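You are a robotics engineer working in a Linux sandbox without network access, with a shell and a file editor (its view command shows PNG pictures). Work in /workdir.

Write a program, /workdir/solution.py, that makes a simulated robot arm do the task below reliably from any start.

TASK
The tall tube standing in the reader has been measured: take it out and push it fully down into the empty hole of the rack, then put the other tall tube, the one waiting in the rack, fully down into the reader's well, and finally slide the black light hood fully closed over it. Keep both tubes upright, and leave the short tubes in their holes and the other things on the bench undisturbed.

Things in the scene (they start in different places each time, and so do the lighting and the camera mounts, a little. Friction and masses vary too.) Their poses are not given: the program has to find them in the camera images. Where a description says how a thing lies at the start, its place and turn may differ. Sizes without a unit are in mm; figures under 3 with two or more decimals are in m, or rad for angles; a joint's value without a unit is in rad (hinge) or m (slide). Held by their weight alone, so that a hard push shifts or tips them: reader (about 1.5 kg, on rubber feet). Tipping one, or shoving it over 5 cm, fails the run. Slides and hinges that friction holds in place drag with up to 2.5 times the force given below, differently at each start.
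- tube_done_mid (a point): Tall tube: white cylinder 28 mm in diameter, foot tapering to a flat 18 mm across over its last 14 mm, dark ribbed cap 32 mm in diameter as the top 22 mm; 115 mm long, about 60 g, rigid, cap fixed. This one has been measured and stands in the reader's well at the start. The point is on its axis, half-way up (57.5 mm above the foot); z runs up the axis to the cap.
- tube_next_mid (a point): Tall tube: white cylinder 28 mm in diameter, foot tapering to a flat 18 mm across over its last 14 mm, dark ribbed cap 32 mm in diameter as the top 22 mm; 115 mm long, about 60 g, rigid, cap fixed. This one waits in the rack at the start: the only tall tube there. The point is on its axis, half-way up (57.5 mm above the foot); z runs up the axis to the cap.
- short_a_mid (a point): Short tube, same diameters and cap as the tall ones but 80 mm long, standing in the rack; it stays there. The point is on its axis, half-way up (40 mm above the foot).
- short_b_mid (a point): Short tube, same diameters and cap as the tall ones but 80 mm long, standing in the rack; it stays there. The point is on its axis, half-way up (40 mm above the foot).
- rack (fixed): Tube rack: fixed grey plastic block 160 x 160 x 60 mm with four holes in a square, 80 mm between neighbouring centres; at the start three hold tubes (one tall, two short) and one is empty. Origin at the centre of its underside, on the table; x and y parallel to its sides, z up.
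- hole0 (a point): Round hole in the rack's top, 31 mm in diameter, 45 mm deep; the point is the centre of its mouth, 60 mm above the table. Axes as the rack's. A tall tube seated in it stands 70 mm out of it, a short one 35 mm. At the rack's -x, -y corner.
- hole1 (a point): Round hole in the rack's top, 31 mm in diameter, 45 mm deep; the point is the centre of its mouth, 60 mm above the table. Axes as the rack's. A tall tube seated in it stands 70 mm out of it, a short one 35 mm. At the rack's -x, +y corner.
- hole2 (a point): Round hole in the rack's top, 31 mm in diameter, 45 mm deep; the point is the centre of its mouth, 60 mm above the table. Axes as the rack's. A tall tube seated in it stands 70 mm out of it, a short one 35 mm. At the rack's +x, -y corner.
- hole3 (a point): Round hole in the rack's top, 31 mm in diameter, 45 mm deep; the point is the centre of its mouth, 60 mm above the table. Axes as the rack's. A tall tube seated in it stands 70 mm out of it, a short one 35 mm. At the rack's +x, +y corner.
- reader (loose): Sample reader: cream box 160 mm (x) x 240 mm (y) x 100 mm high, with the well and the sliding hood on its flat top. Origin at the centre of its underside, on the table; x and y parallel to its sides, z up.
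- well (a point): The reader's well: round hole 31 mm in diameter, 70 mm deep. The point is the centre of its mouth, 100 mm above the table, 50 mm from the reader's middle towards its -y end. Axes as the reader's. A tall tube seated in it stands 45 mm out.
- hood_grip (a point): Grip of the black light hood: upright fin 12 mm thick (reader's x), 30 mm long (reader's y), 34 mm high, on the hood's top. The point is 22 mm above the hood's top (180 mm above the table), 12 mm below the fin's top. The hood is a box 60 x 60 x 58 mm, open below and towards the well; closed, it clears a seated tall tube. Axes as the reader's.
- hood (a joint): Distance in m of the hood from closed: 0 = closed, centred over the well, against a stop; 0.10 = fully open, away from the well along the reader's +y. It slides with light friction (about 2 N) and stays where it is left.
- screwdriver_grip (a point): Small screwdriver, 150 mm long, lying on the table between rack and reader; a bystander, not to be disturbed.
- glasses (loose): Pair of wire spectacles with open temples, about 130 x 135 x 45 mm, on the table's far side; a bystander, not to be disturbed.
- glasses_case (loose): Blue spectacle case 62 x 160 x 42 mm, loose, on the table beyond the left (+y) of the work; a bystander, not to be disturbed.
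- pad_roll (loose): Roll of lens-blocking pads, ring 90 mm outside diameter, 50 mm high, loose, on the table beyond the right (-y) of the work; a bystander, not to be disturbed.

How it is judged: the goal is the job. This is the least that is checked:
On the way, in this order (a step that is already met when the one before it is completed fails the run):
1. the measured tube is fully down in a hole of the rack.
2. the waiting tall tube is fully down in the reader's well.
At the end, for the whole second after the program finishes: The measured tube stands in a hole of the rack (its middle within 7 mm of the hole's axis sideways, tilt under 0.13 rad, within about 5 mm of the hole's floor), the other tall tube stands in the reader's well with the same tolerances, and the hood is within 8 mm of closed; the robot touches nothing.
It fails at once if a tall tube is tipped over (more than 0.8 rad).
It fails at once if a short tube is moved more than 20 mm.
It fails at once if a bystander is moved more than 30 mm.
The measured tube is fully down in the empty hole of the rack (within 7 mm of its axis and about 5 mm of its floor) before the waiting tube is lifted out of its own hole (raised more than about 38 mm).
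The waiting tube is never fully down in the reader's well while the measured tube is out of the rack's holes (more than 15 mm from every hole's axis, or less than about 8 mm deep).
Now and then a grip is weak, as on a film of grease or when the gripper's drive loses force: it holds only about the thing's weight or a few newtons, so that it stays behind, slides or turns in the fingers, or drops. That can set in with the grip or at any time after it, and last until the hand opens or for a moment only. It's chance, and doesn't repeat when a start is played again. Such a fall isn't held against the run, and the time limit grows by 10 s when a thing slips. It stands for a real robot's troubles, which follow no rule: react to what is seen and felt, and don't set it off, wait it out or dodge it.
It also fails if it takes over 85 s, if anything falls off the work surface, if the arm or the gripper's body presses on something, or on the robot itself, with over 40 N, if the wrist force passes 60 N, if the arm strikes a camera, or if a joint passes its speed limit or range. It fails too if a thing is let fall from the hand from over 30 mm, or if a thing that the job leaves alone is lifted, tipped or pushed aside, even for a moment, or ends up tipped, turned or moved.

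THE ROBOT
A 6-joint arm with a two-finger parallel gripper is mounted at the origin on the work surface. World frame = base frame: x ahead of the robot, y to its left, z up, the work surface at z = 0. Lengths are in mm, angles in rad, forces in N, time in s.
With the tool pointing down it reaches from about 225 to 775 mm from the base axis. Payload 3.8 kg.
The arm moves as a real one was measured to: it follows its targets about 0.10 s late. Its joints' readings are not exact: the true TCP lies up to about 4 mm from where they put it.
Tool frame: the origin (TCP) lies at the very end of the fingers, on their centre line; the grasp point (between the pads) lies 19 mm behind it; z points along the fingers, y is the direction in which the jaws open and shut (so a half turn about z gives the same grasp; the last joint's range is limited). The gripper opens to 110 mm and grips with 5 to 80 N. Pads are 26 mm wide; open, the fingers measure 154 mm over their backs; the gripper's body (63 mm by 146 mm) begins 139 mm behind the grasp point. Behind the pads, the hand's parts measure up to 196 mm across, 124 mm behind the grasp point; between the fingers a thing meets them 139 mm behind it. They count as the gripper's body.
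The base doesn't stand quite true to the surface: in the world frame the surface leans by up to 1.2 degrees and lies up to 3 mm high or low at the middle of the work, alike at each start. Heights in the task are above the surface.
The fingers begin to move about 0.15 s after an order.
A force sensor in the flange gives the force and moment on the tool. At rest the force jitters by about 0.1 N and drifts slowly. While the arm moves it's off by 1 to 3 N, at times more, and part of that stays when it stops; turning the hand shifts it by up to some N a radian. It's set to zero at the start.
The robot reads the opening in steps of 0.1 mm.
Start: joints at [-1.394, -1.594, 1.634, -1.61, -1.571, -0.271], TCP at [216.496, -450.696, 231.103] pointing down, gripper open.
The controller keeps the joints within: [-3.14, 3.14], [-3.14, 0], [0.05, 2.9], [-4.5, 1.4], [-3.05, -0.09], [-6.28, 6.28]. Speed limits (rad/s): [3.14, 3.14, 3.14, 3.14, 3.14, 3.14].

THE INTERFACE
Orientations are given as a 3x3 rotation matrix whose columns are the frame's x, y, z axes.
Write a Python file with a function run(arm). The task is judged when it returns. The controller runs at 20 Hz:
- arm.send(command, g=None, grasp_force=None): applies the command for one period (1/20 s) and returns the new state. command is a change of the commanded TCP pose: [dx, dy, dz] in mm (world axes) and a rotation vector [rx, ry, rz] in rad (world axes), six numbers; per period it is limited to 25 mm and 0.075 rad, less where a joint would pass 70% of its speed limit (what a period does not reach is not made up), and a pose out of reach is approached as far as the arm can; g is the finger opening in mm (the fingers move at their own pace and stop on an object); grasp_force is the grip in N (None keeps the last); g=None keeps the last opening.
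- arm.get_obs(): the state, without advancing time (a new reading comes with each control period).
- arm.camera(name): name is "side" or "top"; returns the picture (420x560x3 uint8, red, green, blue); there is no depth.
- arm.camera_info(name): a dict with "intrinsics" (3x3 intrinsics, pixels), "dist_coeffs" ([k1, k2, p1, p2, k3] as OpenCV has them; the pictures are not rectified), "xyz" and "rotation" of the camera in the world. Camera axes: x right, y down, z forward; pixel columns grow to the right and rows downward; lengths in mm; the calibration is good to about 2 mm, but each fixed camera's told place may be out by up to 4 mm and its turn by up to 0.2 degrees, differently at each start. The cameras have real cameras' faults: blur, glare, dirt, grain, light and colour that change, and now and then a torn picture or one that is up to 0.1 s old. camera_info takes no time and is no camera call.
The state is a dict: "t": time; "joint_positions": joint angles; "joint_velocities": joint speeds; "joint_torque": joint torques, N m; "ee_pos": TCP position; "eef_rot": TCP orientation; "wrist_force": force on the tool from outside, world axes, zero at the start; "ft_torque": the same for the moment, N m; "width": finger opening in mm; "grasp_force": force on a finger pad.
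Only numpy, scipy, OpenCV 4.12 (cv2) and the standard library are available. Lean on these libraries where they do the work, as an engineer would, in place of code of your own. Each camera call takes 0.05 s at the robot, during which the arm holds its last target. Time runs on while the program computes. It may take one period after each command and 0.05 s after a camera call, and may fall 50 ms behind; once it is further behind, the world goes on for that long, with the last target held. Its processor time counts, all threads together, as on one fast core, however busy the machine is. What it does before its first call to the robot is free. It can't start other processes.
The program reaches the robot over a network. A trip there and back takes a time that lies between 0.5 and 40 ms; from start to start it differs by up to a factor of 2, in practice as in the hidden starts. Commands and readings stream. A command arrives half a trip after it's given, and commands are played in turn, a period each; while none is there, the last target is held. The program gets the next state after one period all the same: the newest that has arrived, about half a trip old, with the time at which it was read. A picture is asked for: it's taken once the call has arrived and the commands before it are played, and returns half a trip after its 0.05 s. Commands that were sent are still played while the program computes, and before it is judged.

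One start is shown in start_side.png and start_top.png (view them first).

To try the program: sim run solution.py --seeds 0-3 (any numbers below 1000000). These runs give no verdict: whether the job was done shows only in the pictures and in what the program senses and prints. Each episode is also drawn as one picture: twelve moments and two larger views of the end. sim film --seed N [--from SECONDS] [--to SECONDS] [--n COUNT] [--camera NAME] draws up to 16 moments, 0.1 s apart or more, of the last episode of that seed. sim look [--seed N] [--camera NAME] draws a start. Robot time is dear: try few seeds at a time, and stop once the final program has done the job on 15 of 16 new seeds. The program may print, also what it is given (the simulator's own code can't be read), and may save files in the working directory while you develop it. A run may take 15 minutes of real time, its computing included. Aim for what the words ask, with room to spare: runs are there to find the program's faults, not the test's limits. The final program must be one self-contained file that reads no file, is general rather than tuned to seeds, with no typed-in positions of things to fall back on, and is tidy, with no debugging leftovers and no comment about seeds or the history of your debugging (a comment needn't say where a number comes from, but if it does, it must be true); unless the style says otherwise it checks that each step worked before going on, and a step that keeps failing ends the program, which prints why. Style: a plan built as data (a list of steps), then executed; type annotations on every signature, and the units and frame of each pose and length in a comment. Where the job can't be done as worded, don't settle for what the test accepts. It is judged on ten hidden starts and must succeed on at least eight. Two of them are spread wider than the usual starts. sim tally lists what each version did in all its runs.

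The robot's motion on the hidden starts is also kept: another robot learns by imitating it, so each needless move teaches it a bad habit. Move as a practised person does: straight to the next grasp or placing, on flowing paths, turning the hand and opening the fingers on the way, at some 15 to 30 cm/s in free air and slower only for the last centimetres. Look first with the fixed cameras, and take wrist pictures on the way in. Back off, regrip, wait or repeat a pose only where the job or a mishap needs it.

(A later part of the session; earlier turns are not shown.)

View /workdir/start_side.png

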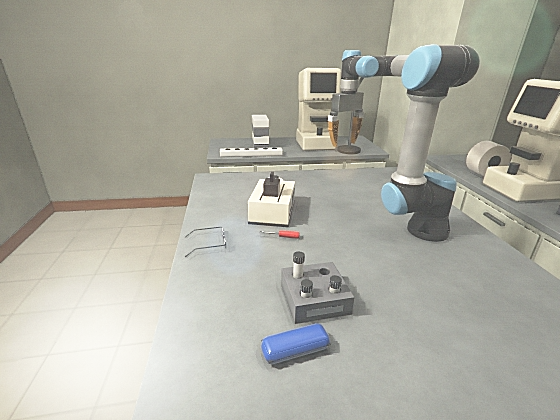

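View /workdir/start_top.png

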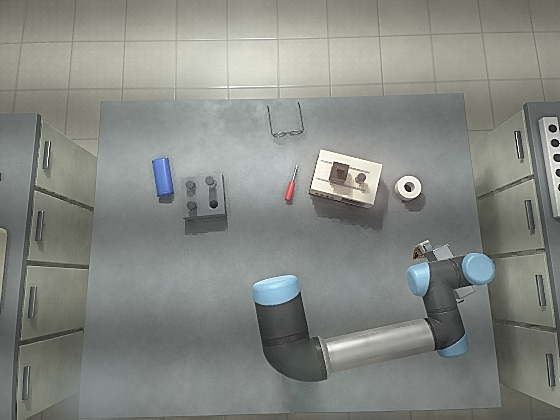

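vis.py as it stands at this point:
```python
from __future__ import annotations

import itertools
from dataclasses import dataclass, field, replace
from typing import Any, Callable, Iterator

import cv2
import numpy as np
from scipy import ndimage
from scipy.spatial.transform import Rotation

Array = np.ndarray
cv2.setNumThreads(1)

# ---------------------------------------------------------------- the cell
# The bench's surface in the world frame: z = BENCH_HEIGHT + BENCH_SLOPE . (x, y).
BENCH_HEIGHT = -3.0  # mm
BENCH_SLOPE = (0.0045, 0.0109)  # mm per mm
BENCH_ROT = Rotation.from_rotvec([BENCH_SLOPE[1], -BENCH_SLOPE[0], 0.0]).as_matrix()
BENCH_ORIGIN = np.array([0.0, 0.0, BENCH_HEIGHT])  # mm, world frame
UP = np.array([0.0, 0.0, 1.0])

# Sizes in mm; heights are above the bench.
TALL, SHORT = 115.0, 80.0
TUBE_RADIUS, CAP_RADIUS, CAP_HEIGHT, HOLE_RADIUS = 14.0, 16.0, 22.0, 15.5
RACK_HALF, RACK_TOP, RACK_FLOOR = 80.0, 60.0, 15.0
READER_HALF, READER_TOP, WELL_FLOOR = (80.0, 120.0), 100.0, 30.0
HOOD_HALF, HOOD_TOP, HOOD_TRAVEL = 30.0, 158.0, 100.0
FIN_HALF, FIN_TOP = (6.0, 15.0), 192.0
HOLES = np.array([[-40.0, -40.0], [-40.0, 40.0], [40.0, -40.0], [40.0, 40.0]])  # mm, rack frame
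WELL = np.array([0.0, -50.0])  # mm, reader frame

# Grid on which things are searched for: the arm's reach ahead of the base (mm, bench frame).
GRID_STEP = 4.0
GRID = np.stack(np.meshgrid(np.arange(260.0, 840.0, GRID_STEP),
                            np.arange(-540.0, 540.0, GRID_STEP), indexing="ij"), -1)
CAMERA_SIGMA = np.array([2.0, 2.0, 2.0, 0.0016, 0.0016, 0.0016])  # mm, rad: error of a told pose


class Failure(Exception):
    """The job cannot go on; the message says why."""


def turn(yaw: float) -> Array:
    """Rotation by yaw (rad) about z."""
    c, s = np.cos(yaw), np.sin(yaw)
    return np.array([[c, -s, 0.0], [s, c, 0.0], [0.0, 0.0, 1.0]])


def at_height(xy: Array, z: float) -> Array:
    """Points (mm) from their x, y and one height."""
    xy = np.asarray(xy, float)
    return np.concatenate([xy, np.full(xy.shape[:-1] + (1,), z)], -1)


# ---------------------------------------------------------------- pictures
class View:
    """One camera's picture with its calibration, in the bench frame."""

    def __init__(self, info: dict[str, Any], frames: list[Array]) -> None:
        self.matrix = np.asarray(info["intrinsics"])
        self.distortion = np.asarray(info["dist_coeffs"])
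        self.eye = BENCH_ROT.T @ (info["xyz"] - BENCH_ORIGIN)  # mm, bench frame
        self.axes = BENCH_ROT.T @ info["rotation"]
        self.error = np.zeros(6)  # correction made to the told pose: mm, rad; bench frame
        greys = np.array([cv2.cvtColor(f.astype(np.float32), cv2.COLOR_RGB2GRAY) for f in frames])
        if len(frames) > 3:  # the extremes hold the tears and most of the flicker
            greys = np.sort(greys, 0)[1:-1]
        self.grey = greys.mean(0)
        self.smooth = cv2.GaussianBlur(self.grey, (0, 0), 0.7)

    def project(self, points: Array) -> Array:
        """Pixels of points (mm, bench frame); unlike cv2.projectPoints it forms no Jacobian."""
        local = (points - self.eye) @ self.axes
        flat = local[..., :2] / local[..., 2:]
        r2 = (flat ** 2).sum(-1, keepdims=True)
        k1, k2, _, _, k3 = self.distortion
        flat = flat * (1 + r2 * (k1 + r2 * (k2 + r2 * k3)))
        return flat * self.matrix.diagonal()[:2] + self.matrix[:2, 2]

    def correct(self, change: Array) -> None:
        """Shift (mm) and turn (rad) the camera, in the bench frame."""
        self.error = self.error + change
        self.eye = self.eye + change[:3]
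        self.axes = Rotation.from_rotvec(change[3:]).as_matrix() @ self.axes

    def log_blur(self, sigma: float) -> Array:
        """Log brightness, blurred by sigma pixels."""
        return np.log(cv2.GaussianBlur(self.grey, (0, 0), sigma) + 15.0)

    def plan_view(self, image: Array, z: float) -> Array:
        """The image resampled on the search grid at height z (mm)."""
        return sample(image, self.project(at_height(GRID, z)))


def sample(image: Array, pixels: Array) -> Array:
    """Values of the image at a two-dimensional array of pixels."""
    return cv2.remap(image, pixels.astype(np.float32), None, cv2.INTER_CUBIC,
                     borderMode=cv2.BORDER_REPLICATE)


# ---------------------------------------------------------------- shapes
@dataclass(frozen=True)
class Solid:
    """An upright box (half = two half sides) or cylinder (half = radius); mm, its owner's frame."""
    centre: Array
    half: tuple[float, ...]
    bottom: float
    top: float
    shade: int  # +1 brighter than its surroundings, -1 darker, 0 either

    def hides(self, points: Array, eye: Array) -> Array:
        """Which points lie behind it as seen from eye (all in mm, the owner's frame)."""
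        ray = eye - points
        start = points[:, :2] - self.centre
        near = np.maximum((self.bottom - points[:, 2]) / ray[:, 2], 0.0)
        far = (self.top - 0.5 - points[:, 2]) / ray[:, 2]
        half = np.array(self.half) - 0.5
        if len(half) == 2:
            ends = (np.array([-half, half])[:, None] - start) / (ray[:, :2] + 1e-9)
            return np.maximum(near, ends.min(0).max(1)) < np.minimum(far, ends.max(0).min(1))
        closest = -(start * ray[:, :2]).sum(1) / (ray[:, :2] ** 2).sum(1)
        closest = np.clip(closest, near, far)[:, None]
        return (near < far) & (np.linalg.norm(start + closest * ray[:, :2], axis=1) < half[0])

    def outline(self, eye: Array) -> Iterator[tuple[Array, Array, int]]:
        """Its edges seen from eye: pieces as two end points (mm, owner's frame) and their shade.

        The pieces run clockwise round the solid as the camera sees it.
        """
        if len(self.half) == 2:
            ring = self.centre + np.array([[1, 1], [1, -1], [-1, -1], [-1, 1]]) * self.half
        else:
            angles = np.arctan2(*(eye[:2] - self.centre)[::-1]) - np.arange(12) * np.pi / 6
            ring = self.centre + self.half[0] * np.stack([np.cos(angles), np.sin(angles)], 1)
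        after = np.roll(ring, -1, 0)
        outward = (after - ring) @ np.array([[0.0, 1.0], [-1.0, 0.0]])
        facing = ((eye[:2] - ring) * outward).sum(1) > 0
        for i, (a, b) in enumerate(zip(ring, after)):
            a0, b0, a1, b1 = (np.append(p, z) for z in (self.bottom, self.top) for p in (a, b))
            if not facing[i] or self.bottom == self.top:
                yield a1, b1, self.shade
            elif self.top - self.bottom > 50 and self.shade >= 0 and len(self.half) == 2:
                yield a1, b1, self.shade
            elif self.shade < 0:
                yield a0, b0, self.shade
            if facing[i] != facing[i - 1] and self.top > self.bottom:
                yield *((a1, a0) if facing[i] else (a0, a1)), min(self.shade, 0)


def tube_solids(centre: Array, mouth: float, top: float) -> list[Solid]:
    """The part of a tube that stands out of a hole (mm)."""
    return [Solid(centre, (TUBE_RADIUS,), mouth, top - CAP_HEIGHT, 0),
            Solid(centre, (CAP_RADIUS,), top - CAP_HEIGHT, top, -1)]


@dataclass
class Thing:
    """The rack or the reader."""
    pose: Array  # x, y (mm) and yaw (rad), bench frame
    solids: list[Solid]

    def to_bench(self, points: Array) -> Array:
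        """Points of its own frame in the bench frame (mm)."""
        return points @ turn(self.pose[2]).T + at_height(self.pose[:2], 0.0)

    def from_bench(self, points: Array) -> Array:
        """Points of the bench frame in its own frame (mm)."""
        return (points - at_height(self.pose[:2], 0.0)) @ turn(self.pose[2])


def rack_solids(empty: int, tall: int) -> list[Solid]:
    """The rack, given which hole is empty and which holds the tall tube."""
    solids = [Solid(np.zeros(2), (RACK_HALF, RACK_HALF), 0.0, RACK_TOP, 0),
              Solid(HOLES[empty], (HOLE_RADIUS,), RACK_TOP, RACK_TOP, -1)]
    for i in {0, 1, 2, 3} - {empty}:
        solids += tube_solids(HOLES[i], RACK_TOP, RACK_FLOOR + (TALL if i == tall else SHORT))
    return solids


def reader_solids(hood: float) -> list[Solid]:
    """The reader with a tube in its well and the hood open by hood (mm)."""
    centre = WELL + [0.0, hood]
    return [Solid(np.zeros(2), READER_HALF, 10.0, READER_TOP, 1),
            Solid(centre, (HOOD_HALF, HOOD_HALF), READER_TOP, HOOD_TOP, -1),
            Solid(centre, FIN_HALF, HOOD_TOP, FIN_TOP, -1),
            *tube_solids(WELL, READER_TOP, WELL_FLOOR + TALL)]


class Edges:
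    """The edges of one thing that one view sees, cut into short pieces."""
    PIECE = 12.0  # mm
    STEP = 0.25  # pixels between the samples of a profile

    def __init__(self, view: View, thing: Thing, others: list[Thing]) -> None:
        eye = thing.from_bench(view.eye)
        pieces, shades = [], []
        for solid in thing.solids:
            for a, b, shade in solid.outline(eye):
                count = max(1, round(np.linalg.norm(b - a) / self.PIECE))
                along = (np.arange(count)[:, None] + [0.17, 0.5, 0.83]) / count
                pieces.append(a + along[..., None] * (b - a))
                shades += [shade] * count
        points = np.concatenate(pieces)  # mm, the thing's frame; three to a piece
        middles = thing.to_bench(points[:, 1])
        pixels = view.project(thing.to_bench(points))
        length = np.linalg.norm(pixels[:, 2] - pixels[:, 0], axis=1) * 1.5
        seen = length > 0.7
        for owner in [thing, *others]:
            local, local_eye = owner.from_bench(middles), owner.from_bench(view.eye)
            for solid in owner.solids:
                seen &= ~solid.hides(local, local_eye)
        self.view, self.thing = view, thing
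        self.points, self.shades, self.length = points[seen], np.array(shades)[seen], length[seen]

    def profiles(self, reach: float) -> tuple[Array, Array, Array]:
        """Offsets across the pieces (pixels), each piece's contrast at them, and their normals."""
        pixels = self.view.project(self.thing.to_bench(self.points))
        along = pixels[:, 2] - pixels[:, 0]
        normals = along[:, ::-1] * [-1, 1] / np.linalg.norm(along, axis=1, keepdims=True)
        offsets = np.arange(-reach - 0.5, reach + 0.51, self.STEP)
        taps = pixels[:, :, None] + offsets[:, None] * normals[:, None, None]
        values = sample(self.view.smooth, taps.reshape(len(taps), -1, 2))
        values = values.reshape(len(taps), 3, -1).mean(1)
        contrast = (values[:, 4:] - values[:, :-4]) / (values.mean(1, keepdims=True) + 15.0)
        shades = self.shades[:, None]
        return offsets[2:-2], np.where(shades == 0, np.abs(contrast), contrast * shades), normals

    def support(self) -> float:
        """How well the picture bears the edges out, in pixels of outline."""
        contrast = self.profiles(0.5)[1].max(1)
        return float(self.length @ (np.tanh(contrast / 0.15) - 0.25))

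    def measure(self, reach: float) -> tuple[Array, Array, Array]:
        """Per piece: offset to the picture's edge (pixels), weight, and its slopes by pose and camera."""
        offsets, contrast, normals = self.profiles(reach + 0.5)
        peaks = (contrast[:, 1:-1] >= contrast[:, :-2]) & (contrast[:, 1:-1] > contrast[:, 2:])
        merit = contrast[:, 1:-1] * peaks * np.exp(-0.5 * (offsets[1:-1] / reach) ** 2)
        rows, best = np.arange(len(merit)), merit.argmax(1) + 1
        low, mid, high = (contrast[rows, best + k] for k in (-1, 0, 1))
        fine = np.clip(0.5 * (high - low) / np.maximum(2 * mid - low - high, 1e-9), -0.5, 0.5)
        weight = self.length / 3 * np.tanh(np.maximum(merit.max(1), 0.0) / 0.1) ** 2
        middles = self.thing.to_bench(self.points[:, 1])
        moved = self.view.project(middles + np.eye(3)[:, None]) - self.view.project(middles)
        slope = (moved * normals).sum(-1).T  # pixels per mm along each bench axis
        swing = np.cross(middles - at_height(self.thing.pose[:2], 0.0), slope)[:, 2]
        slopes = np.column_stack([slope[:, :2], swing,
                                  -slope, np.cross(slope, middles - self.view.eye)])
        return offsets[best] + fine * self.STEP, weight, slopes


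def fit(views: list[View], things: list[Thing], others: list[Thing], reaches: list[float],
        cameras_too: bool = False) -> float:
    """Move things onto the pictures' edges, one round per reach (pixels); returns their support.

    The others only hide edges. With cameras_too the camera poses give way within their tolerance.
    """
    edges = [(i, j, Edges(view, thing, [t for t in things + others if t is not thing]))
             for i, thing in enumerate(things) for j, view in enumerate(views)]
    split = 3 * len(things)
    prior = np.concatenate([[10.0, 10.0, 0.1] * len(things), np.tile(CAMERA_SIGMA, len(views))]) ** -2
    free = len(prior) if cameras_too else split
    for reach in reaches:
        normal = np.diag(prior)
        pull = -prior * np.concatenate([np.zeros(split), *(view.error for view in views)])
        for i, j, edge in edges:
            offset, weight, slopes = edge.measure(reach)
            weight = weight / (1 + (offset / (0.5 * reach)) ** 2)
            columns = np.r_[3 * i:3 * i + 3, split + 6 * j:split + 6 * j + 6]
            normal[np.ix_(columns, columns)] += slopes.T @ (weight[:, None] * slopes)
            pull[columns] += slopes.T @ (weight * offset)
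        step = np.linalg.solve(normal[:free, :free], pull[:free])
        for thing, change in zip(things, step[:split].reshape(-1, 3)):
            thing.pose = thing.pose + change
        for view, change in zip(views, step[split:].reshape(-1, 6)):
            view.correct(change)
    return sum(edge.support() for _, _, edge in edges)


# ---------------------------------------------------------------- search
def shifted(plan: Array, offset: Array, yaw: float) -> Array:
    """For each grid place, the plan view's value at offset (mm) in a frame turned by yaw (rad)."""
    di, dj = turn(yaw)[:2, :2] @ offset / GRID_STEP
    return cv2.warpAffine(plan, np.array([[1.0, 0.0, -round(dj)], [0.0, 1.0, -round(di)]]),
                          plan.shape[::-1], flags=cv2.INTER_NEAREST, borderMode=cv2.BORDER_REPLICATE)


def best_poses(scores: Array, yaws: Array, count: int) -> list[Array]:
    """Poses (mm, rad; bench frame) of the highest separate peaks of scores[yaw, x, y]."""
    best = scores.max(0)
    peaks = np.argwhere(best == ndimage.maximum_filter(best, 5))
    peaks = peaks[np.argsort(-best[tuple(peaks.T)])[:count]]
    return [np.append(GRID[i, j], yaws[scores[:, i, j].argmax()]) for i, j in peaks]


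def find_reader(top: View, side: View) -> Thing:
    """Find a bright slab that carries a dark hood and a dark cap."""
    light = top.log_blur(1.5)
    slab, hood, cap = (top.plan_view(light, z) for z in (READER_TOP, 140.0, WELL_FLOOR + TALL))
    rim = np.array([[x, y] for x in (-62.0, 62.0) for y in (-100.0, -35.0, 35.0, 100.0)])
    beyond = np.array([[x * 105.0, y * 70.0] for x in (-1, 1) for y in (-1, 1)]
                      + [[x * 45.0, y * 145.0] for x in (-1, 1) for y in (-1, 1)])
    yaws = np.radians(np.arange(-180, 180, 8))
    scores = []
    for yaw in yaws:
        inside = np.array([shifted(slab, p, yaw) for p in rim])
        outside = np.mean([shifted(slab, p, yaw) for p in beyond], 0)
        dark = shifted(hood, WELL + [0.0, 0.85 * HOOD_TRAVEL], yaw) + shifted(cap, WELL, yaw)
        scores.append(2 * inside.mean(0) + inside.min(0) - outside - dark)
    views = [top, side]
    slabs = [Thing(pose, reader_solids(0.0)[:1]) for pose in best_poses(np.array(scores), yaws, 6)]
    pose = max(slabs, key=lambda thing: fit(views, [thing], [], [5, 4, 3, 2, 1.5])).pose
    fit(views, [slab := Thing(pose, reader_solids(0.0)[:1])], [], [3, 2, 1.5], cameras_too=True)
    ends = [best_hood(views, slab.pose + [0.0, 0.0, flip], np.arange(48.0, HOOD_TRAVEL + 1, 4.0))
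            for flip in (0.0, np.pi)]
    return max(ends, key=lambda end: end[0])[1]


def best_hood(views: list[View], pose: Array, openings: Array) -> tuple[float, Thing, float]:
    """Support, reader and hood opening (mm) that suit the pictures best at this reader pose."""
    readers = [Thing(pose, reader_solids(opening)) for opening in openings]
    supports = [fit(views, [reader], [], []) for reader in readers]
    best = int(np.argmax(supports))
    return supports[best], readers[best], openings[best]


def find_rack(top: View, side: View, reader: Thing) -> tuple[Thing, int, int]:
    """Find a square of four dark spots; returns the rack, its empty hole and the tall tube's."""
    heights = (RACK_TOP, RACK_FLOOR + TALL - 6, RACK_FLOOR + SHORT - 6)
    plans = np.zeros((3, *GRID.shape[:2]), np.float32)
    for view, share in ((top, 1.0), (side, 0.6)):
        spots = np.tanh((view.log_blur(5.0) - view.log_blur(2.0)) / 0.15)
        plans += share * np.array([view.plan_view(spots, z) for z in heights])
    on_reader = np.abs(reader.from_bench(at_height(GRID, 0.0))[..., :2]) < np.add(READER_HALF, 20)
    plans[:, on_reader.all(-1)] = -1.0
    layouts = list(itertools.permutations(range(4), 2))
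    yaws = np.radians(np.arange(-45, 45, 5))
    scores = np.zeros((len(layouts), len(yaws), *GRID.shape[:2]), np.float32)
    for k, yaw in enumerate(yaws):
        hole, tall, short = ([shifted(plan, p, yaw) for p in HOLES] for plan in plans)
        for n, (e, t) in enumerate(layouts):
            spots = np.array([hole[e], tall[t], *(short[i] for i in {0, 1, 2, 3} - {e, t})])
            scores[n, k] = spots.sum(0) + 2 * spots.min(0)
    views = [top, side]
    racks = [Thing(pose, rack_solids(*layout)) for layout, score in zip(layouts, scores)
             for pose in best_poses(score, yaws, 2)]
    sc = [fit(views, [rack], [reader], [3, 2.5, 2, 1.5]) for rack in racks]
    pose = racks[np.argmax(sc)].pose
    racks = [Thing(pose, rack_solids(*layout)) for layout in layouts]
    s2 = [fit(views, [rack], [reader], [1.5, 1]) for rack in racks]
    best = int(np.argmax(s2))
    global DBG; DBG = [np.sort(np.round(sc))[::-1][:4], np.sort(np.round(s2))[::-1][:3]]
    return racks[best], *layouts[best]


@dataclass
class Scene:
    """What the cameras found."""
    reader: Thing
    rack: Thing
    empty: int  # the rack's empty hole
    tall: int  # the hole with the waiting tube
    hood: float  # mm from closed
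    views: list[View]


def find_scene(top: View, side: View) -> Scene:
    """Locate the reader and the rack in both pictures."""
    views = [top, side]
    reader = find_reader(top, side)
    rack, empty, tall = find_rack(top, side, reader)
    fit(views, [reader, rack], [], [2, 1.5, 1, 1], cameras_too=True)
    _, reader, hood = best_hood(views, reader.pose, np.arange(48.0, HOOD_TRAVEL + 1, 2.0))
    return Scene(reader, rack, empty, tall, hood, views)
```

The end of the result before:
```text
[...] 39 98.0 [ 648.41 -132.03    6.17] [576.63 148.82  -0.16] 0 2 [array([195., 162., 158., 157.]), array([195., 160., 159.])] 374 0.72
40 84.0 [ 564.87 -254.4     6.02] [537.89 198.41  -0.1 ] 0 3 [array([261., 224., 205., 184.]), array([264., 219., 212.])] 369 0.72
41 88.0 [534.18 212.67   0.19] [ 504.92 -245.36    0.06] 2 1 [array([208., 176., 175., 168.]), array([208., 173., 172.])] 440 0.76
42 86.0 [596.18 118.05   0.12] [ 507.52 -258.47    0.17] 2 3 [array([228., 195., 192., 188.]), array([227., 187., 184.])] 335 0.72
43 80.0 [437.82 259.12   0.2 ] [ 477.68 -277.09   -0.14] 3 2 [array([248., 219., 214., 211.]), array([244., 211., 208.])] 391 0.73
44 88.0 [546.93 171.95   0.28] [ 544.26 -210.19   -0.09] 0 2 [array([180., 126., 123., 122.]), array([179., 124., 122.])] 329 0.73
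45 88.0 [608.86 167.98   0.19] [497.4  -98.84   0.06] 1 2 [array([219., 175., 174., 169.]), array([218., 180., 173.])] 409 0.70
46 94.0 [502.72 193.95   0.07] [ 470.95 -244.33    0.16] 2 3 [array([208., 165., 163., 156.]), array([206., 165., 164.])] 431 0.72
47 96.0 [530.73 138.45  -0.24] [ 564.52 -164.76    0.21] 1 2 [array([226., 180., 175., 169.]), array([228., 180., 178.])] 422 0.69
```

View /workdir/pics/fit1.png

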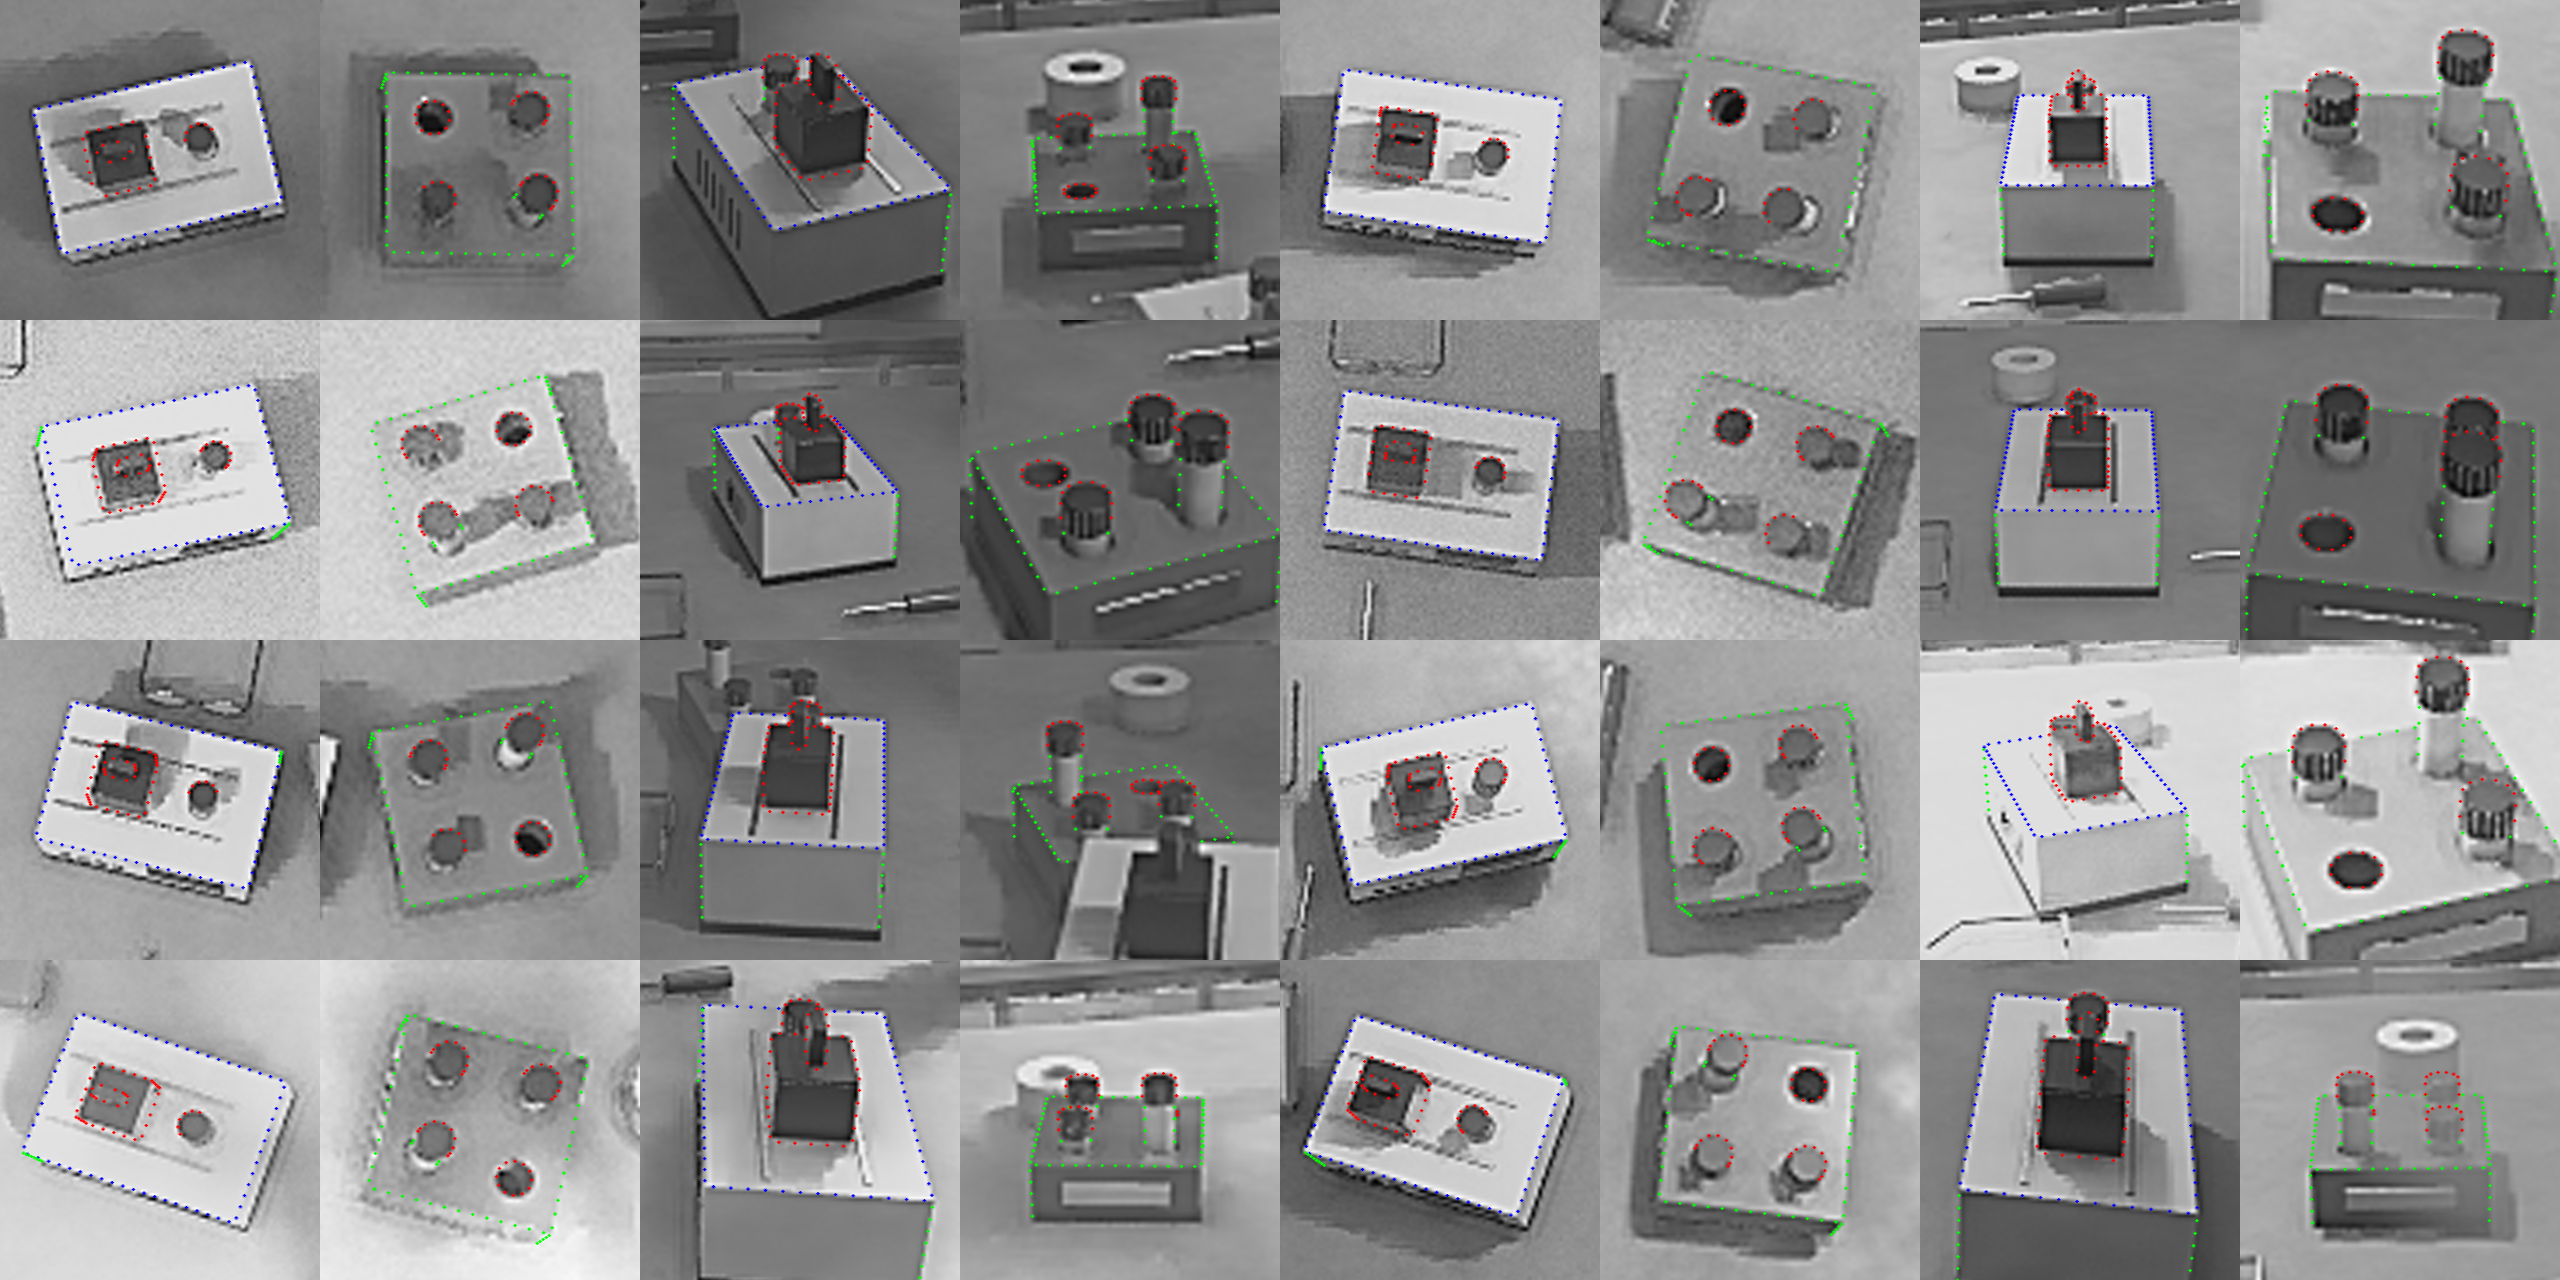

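```bash
cd /workdir; cat > res.py <<'E'
import pickle,glob,sys,collections
from vis import *
D=[pickle.load(open(f,'rb')) for f in sorted(glob.glob('data/s_*.pkl'))]
for gam in (1,2.0):
  R=collections.defaultdict(list)
  for k,d in enumerate(D[:32]):
    top,side=(View(d[n+'_info'],d[n]) for n in('top','side'))
    sc=find_scene(top,side)
    for v in sc.views: v.smooth=cv2.GaussianBlur((v.grey/255)**gam*255,(0,0),.7)
    fit(sc.views,[sc.reader,sc.rack],[],[2,1.5,1,1],True)
    for n,v in zip('TS',sc.views):
      for tn,th,o in(('rd',sc.reader,sc.rack),('rk',sc.rack,sc.reader)):
        E=Edges(v,th,[o]); off,w,sl=E.measure(1.5); p=E.points[:,1]
        for i in range(len(p)):
            x,y,z=p[i]; key=None
            if tn=='rd':
                if z==100 and E.shades[i]==1: key='top'+('+x' if x>79.9 else '-x' if x<-79.9 else '+y' if y>0 else '-y')
                elif E.shades[i]==-1 and z in(100,158) and (abs(abs(x)-30)<.01 or abs(abs(y+50-sc.hood)-30)<.01): key='hood%d'%z+('+x' if x>29.9 else '-x' if x<-29.9 else '+y' if y+50>sc.hood else '-y')
                elif z==145: key='cap'
            elif z==60: key='hole' if E.shades[i] else 'top'+('+x' if x>79.9 else '-x' if x<-79.9 else '+y' if y>0 else '-y')
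            elif z in (95,130): key='cap'
            if key: R[n+tn+key].append((off[i],w[i]/E.length[i]*3))
  print(gam)
  for k in sorted(R):
    a=np.array(R[k]); m=np.average(a[:,0],weights=a[:,1]); print('  %-16s %5.2f sd %.2f w %.2f n %d'%(k,m,np.sqrt(np.average((a[:,0]-m)**2,weights=a[:,1])),a[:,1].mean(),len(a)))
E
OMP_NUM_THREADS=1 python3 res.py | pr -2 -t -w 120 -l 200
```

```text
1							    2.0
  Srdcap	    0.26 sd 0.42 w 0.90 n 165		      Srdcap		0.24 sd 0.43 w 0.95 n 165
  Srdhood100+x	    0.72 sd 0.67 w 0.91 n 110		      Srdhood100+x	0.69 sd 0.69 w 0.98 n 110
  Srdhood100+y	    0.82 sd 0.53 w 0.98 n 160		      Srdhood100+y	0.70 sd 0.61 w 0.98 n 160
  Srdhood100-x	    0.65 sd 0.43 w 0.96 n 40		      Srdhood100-x	0.65 sd 0.45 w 0.96 n 40
  Srdhood158+x	    0.21 sd 0.28 w 0.93 n 50		      Srdhood158+x	0.16 sd 0.34 w 0.95 n 50
  Srdhood158-x	    0.43 sd 0.26 w 0.97 n 120		      Srdhood158-x	0.42 sd 0.27 w 0.98 n 120
  Srdhood158-y	    0.06 sd 0.49 w 0.78 n 111		      Srdhood158-y	0.02 sd 0.54 w 0.83 n 111
  Srdtop+x	   -0.18 sd 0.39 w 0.75 n 640		      Srdtop+x	       -0.16 sd 0.38 w 0.86 n 640
  Srdtop+y	   -0.10 sd 0.20 w 0.63 n 416		      Srdtop+y	       -0.09 sd 0.20 w 0.78 n 416
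  Srdtop-x	   -0.07 sd 0.27 w 0.72 n 630		      Srdtop-x	       -0.06 sd 0.27 w 0.82 n 630
  Srdtop-y	   -0.21 sd 0.24 w 0.72 n 282		      Srdtop-y	       -0.21 sd 0.26 w 0.80 n 282
  Srkcap	    0.23 sd 0.32 w 0.86 n 573		      Srkcap		0.22 sd 0.33 w 0.90 n 573
  Srkhole	   -0.03 sd 0.30 w 0.97 n 316		      Srkhole	       -0.09 sd 0.31 w 0.98 n 316
  Srktop+x	    0.09 sd 0.36 w 0.61 n 416		      Srktop+x		0.07 sd 0.39 w 0.80 n 416
  Srktop+y	    0.00 sd 0.19 w 0.88 n 402		      Srktop+y		0.01 sd 0.20 w 0.95 n 402
  Srktop-x	    0.05 sd 0.38 w 0.53 n 394		      Srktop-x		0.05 sd 0.41 w 0.71 n 394
  Srktop-y	   -0.05 sd 0.31 w 0.52 n 273		      Srktop-y	       -0.04 sd 0.32 w 0.70 n 273
  Trdcap	    0.03 sd 0.21 w 1.00 n 192		      Trdcap		0.04 sd 0.19 w 1.00 n 192
  Trdhood100+y	    0.05 sd 0.65 w 0.90 n 70		      Trdhood100+y     -0.05 sd 0.62 w 0.95 n 70
  Trdhood100-x	   -0.08 sd 1.02 w 0.63 n 160		      Trdhood100-x     -0.05 sd 1.01 w 0.74 n 160
  Trdhood100-y	    0.48 sd 0.84 w 0.70 n 80		      Trdhood100-y	0.38 sd 0.89 w 0.77 n 80
  Trdhood158+x	    0.07 sd 0.22 w 1.00 n 160		      Trdhood158+x	0.05 sd 0.24 w 1.00 n 160
  Trdhood158+y	    0.63 sd 0.59 w 1.00 n 90		      Trdhood158+y	0.63 sd 0.59 w 1.00 n 90
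  Trdhood158-y	    0.74 sd 0.48 w 0.99 n 80		      Trdhood158-y	0.77 sd 0.54 w 1.00 n 80
  Trdtop+x	   -0.02 sd 0.13 w 0.96 n 640		      Trdtop+x		0.00 sd 0.14 w 1.00 n 640
  Trdtop+y	   -0.15 sd 0.24 w 0.89 n 416		      Trdtop+y	       -0.14 sd 0.25 w 0.94 n 416
  Trdtop-x	   -0.13 sd 0.31 w 0.88 n 640		      Trdtop-x	       -0.11 sd 0.31 w 0.94 n 640
  Trdtop-y	   -0.17 sd 0.35 w 0.92 n 416		      Trdtop-y	       -0.15 sd 0.30 w 0.97 n 416
  Trkcap	   -0.00 sd 0.24 w 0.85 n 576		      Trkcap	       -0.01 sd 0.26 w 0.93 n 576
  Trkhole	   -0.12 sd 0.24 w 0.99 n 384		      Trkhole	       -0.18 sd 0.23 w 1.00 n 384
  Trktop+x	    0.06 sd 0.47 w 0.49 n 416		      Trktop+x		0.03 sd 0.50 w 0.74 n 416
  Trktop+y	   -0.05 sd 0.39 w 0.51 n 416		      Trktop+y	       -0.09 sd 0.47 w 0.66 n 416
  Trktop-x	    0.04 sd 0.36 w 0.74 n 416		      Trktop-x		0.03 sd 0.38 w 0.88 n 416
  Trktop-y	   -0.11 sd 0.33 w 0.60 n 416		      Trktop-y	       -0.12 sd 0.35 w 0.74 n 416
```

```bash
cd /workdir; sed -i 's/^HOOD_HALF, HOOD_TOP, HOOD_TRAVEL = 30.0/HOOD_HALF, HOOD_TOP, HOOD_TRAVEL = 28.0/; s/^from scipy import ndimage/from scipy import ndimage\nfrom scipy.spatial import ConvexHull/; s/import Rotation$/import Rotation, Slerp/' vis.py
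cat > mot.py <<'E'


# ---------------------------------------------------------------- the hand
PERIOD = 0.05  # s
FREE_SPEED, ACCELERATION = 280.0, 900.0  # mm/s, mm/s^2
GRIP_DEPTH = 34.0  # mm from a tube's top down to the TCP
FOOT_BELOW_TCP = TALL - GRIP_DEPTH  # mm
OPEN_FOR_TUBE = 56.0  # mm
TOUCH_FORCE, GRIP_FORCE = 5.0, 20.0  # N
YIELD = 0.06  # mm per period for each N of sideways force


def pointing_down(yaw: float) -> Rotation:
    """Tool square to the bench, jaws opening along the heading yaw (rad); bench frame."""
    return Rotation.from_matrix(turn(yaw) @ [[0.0, 1.0, 0.0], [1.0, 0.0, 0.0], [0.0, 0.0, -1.0]])


class Hand:
    """The robot, commanded and read in the bench frame (mm, rad, N)."""

    def __init__(self, arm: Any) -> None:
        self.arm = arm
        self.state = arm.get_obs()
        self.target = self.position  # commanded TCP
        self.attitude = Rotation.from_matrix(BENCH_ROT.T @ self.state["eef_rot"])  # commanded
        self.speed = 0.0  # mm/s, of the last command
        self.opening, self.squeeze = self.width, GRIP_FORCE
        self.recent = [np.zeros(3)] * 3
        self.zero = np.zeros(3)

    @property
    def position(self) -> Array:
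        return BENCH_ROT.T @ (self.state["ee_pos"] - BENCH_ORIGIN)

    @property
    def width(self) -> float:
        return self.state["width"]

    @property
    def force(self) -> Array:
        return self.recent[-1] - self.zero

    @property
    def jaw_axis(self) -> Array:
        return self.attitude.as_matrix()[:, 1]

    def tare(self) -> None:
        """Take the last readings as no force."""
        self.zero = np.mean(self.recent, 0)

    def step(self, move: Array = np.zeros(3), attitude: Rotation | None = None) -> None:
        """Move the target by move (mm) for one period."""
        attitude = self.attitude if attitude is None else attitude
        spin = (attitude * self.attitude.inv()).as_rotvec()
        self.state = self.arm.send([*BENCH_ROT @ move, *BENCH_ROT @ spin],
                                   g=self.opening, grasp_force=self.squeeze)
        self.target, self.attitude = self.target + move, attitude
        self.speed = float(np.linalg.norm(move)) / PERIOD
        self.recent = [*self.recent[1:], BENCH_ROT.T @ self.state["wrist_force"]]

    def give_way(self, slack: float = 0.7) -> Array:
        """A level move (mm) that relieves any sideways force over slack (N)."""
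        side = self.force * [1, 1, 0]
        size = np.linalg.norm(side)
        return side / max(size, 1e-6) * np.clip(YIELD * (size - slack), 0.0, 0.8)

    def follow(self, path: Array, attitude: Rotation | None = None, opening: float | None = None,
               end_speed: float = 0.0) -> Iterator[None]:
        """Run along a dense path (mm), turning and opening on the way; yields each period."""
        lengths = np.linalg.norm(np.diff(path, axis=0), axis=1)
        way = np.r_[0.0, np.cumsum(lengths)]
        bend = np.linalg.norm(np.gradient(np.gradient(path, way, axis=0), way, axis=0), axis=1)
        limit = np.minimum(FREE_SPEED ** 2, 1.5 * ACCELERATION / (bend + 1e-9))
        limit[0], limit[-1] = self.speed ** 2, end_speed ** 2
        gained = 2 * ACCELERATION * way
        limit = np.minimum.accumulate(limit - gained) + gained
        limit = np.minimum.accumulate((limit + gained)[::-1])[::-1] - gained
        speed = np.sqrt(np.maximum(limit, 1.0))
        times = np.r_[0.0, np.cumsum(2 * lengths / (speed[1:] + speed[:-1]))]
        swing = Slerp([0, 1], Rotation.concatenate(
            [self.attitude, self.attitude if attitude is None else attitude]))
        count = int(np.ceil(times[-1] / PERIOD))
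        first_opening = self.opening
        for share in np.arange(1, count + 1) / count:
            point = np.array([np.interp(share * times[-1], times, axis) for axis in path.T])
            eased = 0.5 - 0.5 * np.cos(np.pi * min(share / 0.75, 1.0))
            if opening is not None:
                self.opening = first_opening + eased * (opening - first_opening)
            self.step(point - self.target, swing(eased))
            yield

    def travel(self, path: Array, **options: Any) -> None:
        """Follow a path to its end."""
        for _ in self.follow(path, **options):
            pass


def rounded(corners: list[Array], radius: float = 12.0) -> Array:
    """A dense path through corners (mm) with its bends smoothed over about radius (mm)."""
    corners = np.array(corners)
    way = np.r_[0.0, np.cumsum(np.linalg.norm(np.diff(corners, axis=0), axis=1) + 1e-6)]
    marks = np.linspace(0.0, way[-1], max(int(way[-1]), 5))
    path = np.stack([np.interp(marks, way, axis) for axis in corners.T], 1)
    margin = int(4 * radius) + 1
    padded = np.pad(path, ((margin, margin), (0, 0)), "reflect", reflect_type="odd")
    return ndimage.gaussian_filter1d(padded, radius, axis=0)[margin:-margin]


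def hop(start: Array, end: Array, leave: float, enter: float, things: list[Thing],
        girth: float, clearance: float) -> Array:
    """The shortest path of the TCP up to the height leave, over things, and down from enter.

    It keeps clearance above whatever comes within girth of it sideways. All in mm, bench frame.
    """
    span = np.linalg.norm((end - start)[:2])
    if span < 1.0:
        return rounded([start, end])
    shares = np.linspace(0.0, 1.0, int(span / 4) + 2)
    line = start + shares[:, None] * (end - start)
    floor = np.full(len(line), min(start[2], end[2]))
    floor[0], floor[-1] = max(leave, start[2]), max(enter, end[2])
    for thing in things:
        for solid in thing.solids:
            away = np.abs(thing.from_bench(line)[:, :2] - solid.centre)
            gap = (np.linalg.norm(np.maximum(away - solid.half, 0.0), axis=1)
                   if len(solid.half) == 2 else np.linalg.norm(away, axis=1) - solid.half[0])
            floor = np.where(gap < girth, np.maximum(floor, solid.top + clearance), floor)
    profile = np.column_stack([np.r_[shares, 0.0, 1.0], np.r_[floor, -1.0, -1.0]])
    ridge = sorted(i for i in ConvexHull(profile).vertices if i < len(line))
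    return rounded([start, *(at_height(line[i, :2], floor[i]) for i in ridge), end])


# ---------------------------------------------------------------- the job
@dataclass(frozen=True)
class Socket:
    """A hole of the rack, or the well."""
    name: str
    centre: Array  # x, y in mm, bench frame, as seen
    mouth: float  # mm above the bench
    floor: float  # mm above the bench

    @property
    def grip_height(self) -> float:
        """Height of the TCP (mm) when it holds a tall tube seated here."""
        return self.floor + FOOT_BELOW_TCP


class Setback(Exception):
    """A step did not work out but can be tried again."""


class Job:
    def __init__(self, hand: Hand, scene: Scene) -> None:
        self.hand, self.scene = hand, scene
        self.things = [scene.reader, scene.rack]
        yaw = scene.reader.pose[2]
        self.attitude = min((pointing_down(yaw + flip) for flip in (0.0, np.pi)),
                            key=lambda option: (option * hand.attitude.inv()).magnitude())
        self.jaw = self.attitude.as_matrix()[:2, 1]
        self.felt = 0.0  # mm along the jaws' axis from where things are seen to where they are felt

    def close_on(self, size: float) -> None:
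        hand = self.hand
        hand.squeeze = TOUCH_FORCE
        hand.step()
        hand.tare()
        for _ in range(60):
            hand.opening = max(hand.opening - 2.5, size - 10.0)
            push = hand.force @ hand.jaw_axis
            move = hand.give_way()
            if abs(push) > 1.0 and hand.width > size + 0.5:
                ahead = (hand.target - hand.position) @ hand.jaw_axis
                move = hand.jaw_axis * np.sign(push) * np.clip((hand.width - size) / 2 - ahead * np.sign(push), 0.2, 1.5)
            hand.step(move)
            if hand.width < size + 0.7:
                break
        hand.opening, hand.squeeze = 0.0, GRIP_FORCE
        for i in range(30):
            hand.step(hand.give_way())
            if i >= 4 and np.linalg.norm(hand.force[:2]) < 2.0:
                break
        if abs(hand.width - size) > 4.0:
            raise Setback(f"the fingers closed to {hand.width:.0f} mm, not {size:.0f} mm")

    def transfer(self, source: Socket, target: Socket) -> None:
        hand = self.hand
        grip = at_height(source.centre + self.felt * self.jaw, source.grip_height)
        MARK('approach')
        hand.travel(hop(hand.target, grip, hand.target[2] + GRIP_DEPTH + 22 * (hand.opening < 100), source.floor + TALL + 28, self.things, 45.0, 22.0),
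                    attitude=self.attitude, opening=OPEN_FOR_TUBE)
        MARK('close')
        hand.step(); hand.step()
        self.close_on(2 * CAP_RADIUS)
        MARK('lift')
        while hand.target[2] < source.mouth + FOOT_BELOW_TCP - 14:
            hand.step(hand.give_way(2.0) + UP * min(hand.speed + 30, 130) * PERIOD)
        offset = hand.target[:2] - source.centre
        self.felt = offset @ self.jaw
        MARK('carry', offset)
        above = at_height(target.centre + offset, target.mouth + FOOT_BELOW_TCP + 8)
        for _ in hand.follow(hop(hand.target, above, source.mouth + FOOT_BELOW_TCP + 30, above[2] + 30, self.things, 32.0, FOOT_BELOW_TCP + 30), end_speed=30):
            if hand.width < 20: raise Failure("lost")
        MARK('insert')
        for i in range(5):
            hand.step(-UP * 1.5)
        hand.tare()
        while True:
            depth = target.mouth + FOOT_BELOW_TCP - hand.target[2]
            left = hand.target[2] - target.grip_height
            v = 30 if depth < 18 else np.clip(left * 6, 12, min(90, hand.speed + 20))
            v *= np.clip(1.3 - hand.force[2] / 5, 0, 1)
            hand.step(hand.give_way() - UP * v * PERIOD)
            if hand.force[2] > 6 and left < 3 or left < -6: break
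            if hand.force[2] > 6 and hand.speed < 2: raise Failure("stuck")
        offset = hand.target[:2] - target.centre
        self.felt = offset @ self.jaw
        MARK('release', offset, hand.position[2] - target.grip_height)
        hand.opening = OPEN_FOR_TUBE
        for i in range(20):
            hand.step()
            if hand.width > 40: break

    def close_hood(self) -> None:
        hand, reader = self.hand, self.scene.reader
        MARK('to hood')
        grip = reader.to_bench(at_height(WELL + [0, self.scene.hood], HOOD_TOP + 7)) + at_height(self.felt * self.jaw, 0)
        hand.travel(rounded([hand.target, at_height(hand.target[:2], HOOD_TOP + 22), grip]))
        MARK('close')
        hand.step(); hand.step()
        self.close_on(12.0)
        MARK('slide')
        along = -turn(reader.pose[2])[:, 1]
        start = hand.target
        while (left := self.scene.hood - (hand.target - start) @ along) > -12:
            v = np.clip((left - 3) * 6, 14, min(130, hand.speed + 30))
            side = hand.give_way(1.5)
            hand.step(side - along * (side @ along) + along * v * PERIOD)
            if -hand.force @ along > 9: break
        MARK('release', self.scene.hood, (hand.position - start) @ along)
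        hand.opening = 40
        for i in range(20):
            hand.step()
            if hand.width > 20: break
        hand.travel(rounded([hand.target, hand.target + UP * 60]))


def run(arm: Any) -> None:
    top, side = (View(arm.camera_info(n), [arm.camera(n) for _ in range(4)]) for n in ("top", "side"))
    scene = find_scene(top, side)
    job = Job(Hand(arm), scene)
    well = Socket("well", scene.reader.to_bench(at_height(WELL, 0))[:2], READER_TOP, WELL_FLOOR)
    empty, full = (Socket("hole", scene.rack.to_bench(at_height(HOLES[i], 0))[:2], RACK_TOP, RACK_FLOOR) for i in (scene.empty, scene.tall))
    job.transfer(well, empty)
    job.transfer(full, well)
    job.close_hood()
E
cat > wrap.py <<'E'

_run=run
_LOG=[];_M=[]
def MARK(*a):
    _M.append((len(_LOG),a))
    if len(a)>1: print('%.2f'%_LOG[-1]['t'],*[x if isinstance(x,str) else np.round(x,1) for x in a])
class _P:
    def __init__(s,a): s.a=a; s.pics=[]
    def __getattr__(s,n): return getattr(s.a,n)
    def camera(s,n):
        im=s.a.camera(n); s.pics.append((len(_LOG),n,im)); return im
    def send(s,c,g=None,grasp_force=None):
        o=s.a.send(c,g=g,grasp_force=grasp_force); _LOG.append(dict(o,c=np.array(c),g=g,gf=grasp_force)); return o
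def run(arm):
    import pickle,os
    p=_P(arm)
    try: _run(p)
    finally:
        key='%.0f_%.0f'%tuple(arm.camera_info('side')['xyz'][:2]*10)
        pickle.dump((_LOG,_M,p.pics,{n:arm.camera_info(n) for n in('top','side')}),open('logs/%s.pkl'%key,'wb')); print('log',key)
E
cat > plot.py <<'E'
import pickle,sys,numpy as np
np.set_printoptions(precision=1,suppress=True,linewidth=200,floatmode='fixed')
L,M,_,_=pickle.load(open('logs/%s.pkl'%sys.argv[1],'rb'))
a,b=(float(x) for x in sys.argv[2:4]) if len(sys.argv)>2 else (0,99)
for i,o in enumerate(L):
    if not a<=o['t']<=b: continue
    for j,m in M:
        if j==i: print('--',m[0])
    R=o['eef_rot']; f=R.T@o['wrist_force']
    print('%.2f'%o['t'],o['ee_pos'],o['c'][:3],'F',f*[1,1,-1],'w %.1f/%.0f gf %.1f'%(o['width'],o['g'],o['grasp_force']),np.round(R.T@o['ft_torque']*100,0))
E
mkdir -p logs; cat vis.py mot.py wrap.py > dev.py; sim run dev.py --seeds 0-1
```

```text
seed 0: ran (23.73 s, 0.64 s of it while the program computed)
  peaks (forces smoothed over 0.04 s; joint_speed as a share of its limit): {'wrist_N': 15.59, 'joint_speed': 0.38}
  printed:
    6.17 carry [ 0. -0.]
    9.62 release [ 0.3 -0.8] -0.7
    12.52 carry [ 0.5 -0.1]
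    16.72 release [1.  0.5] 0.2
    21.62 release 90.0 100.1
    log 7283_10236
seed 1: ran (23.54 s, 0.65 s of it while the program computed)
  peaks (forces smoothed over 0.04 s; joint_speed as a share of its limit): {'wrist_N': 13.75, 'joint_speed': 0.23}
  printed:
    5.12 carry [0. 0.]
    9.17 release [0.4 1. ] -0.9
    12.17 carry [0.7 0.1]
    16.97 release [ 1. -1.] 0.3
    21.42 release 92.0 95.1
    log 7278_10380
seed 0 drawn, picture: /workdir/pics/film_54_0.png
seed 1 drawn, picture: /workdir/pics/film_54_1.png
2 run
```

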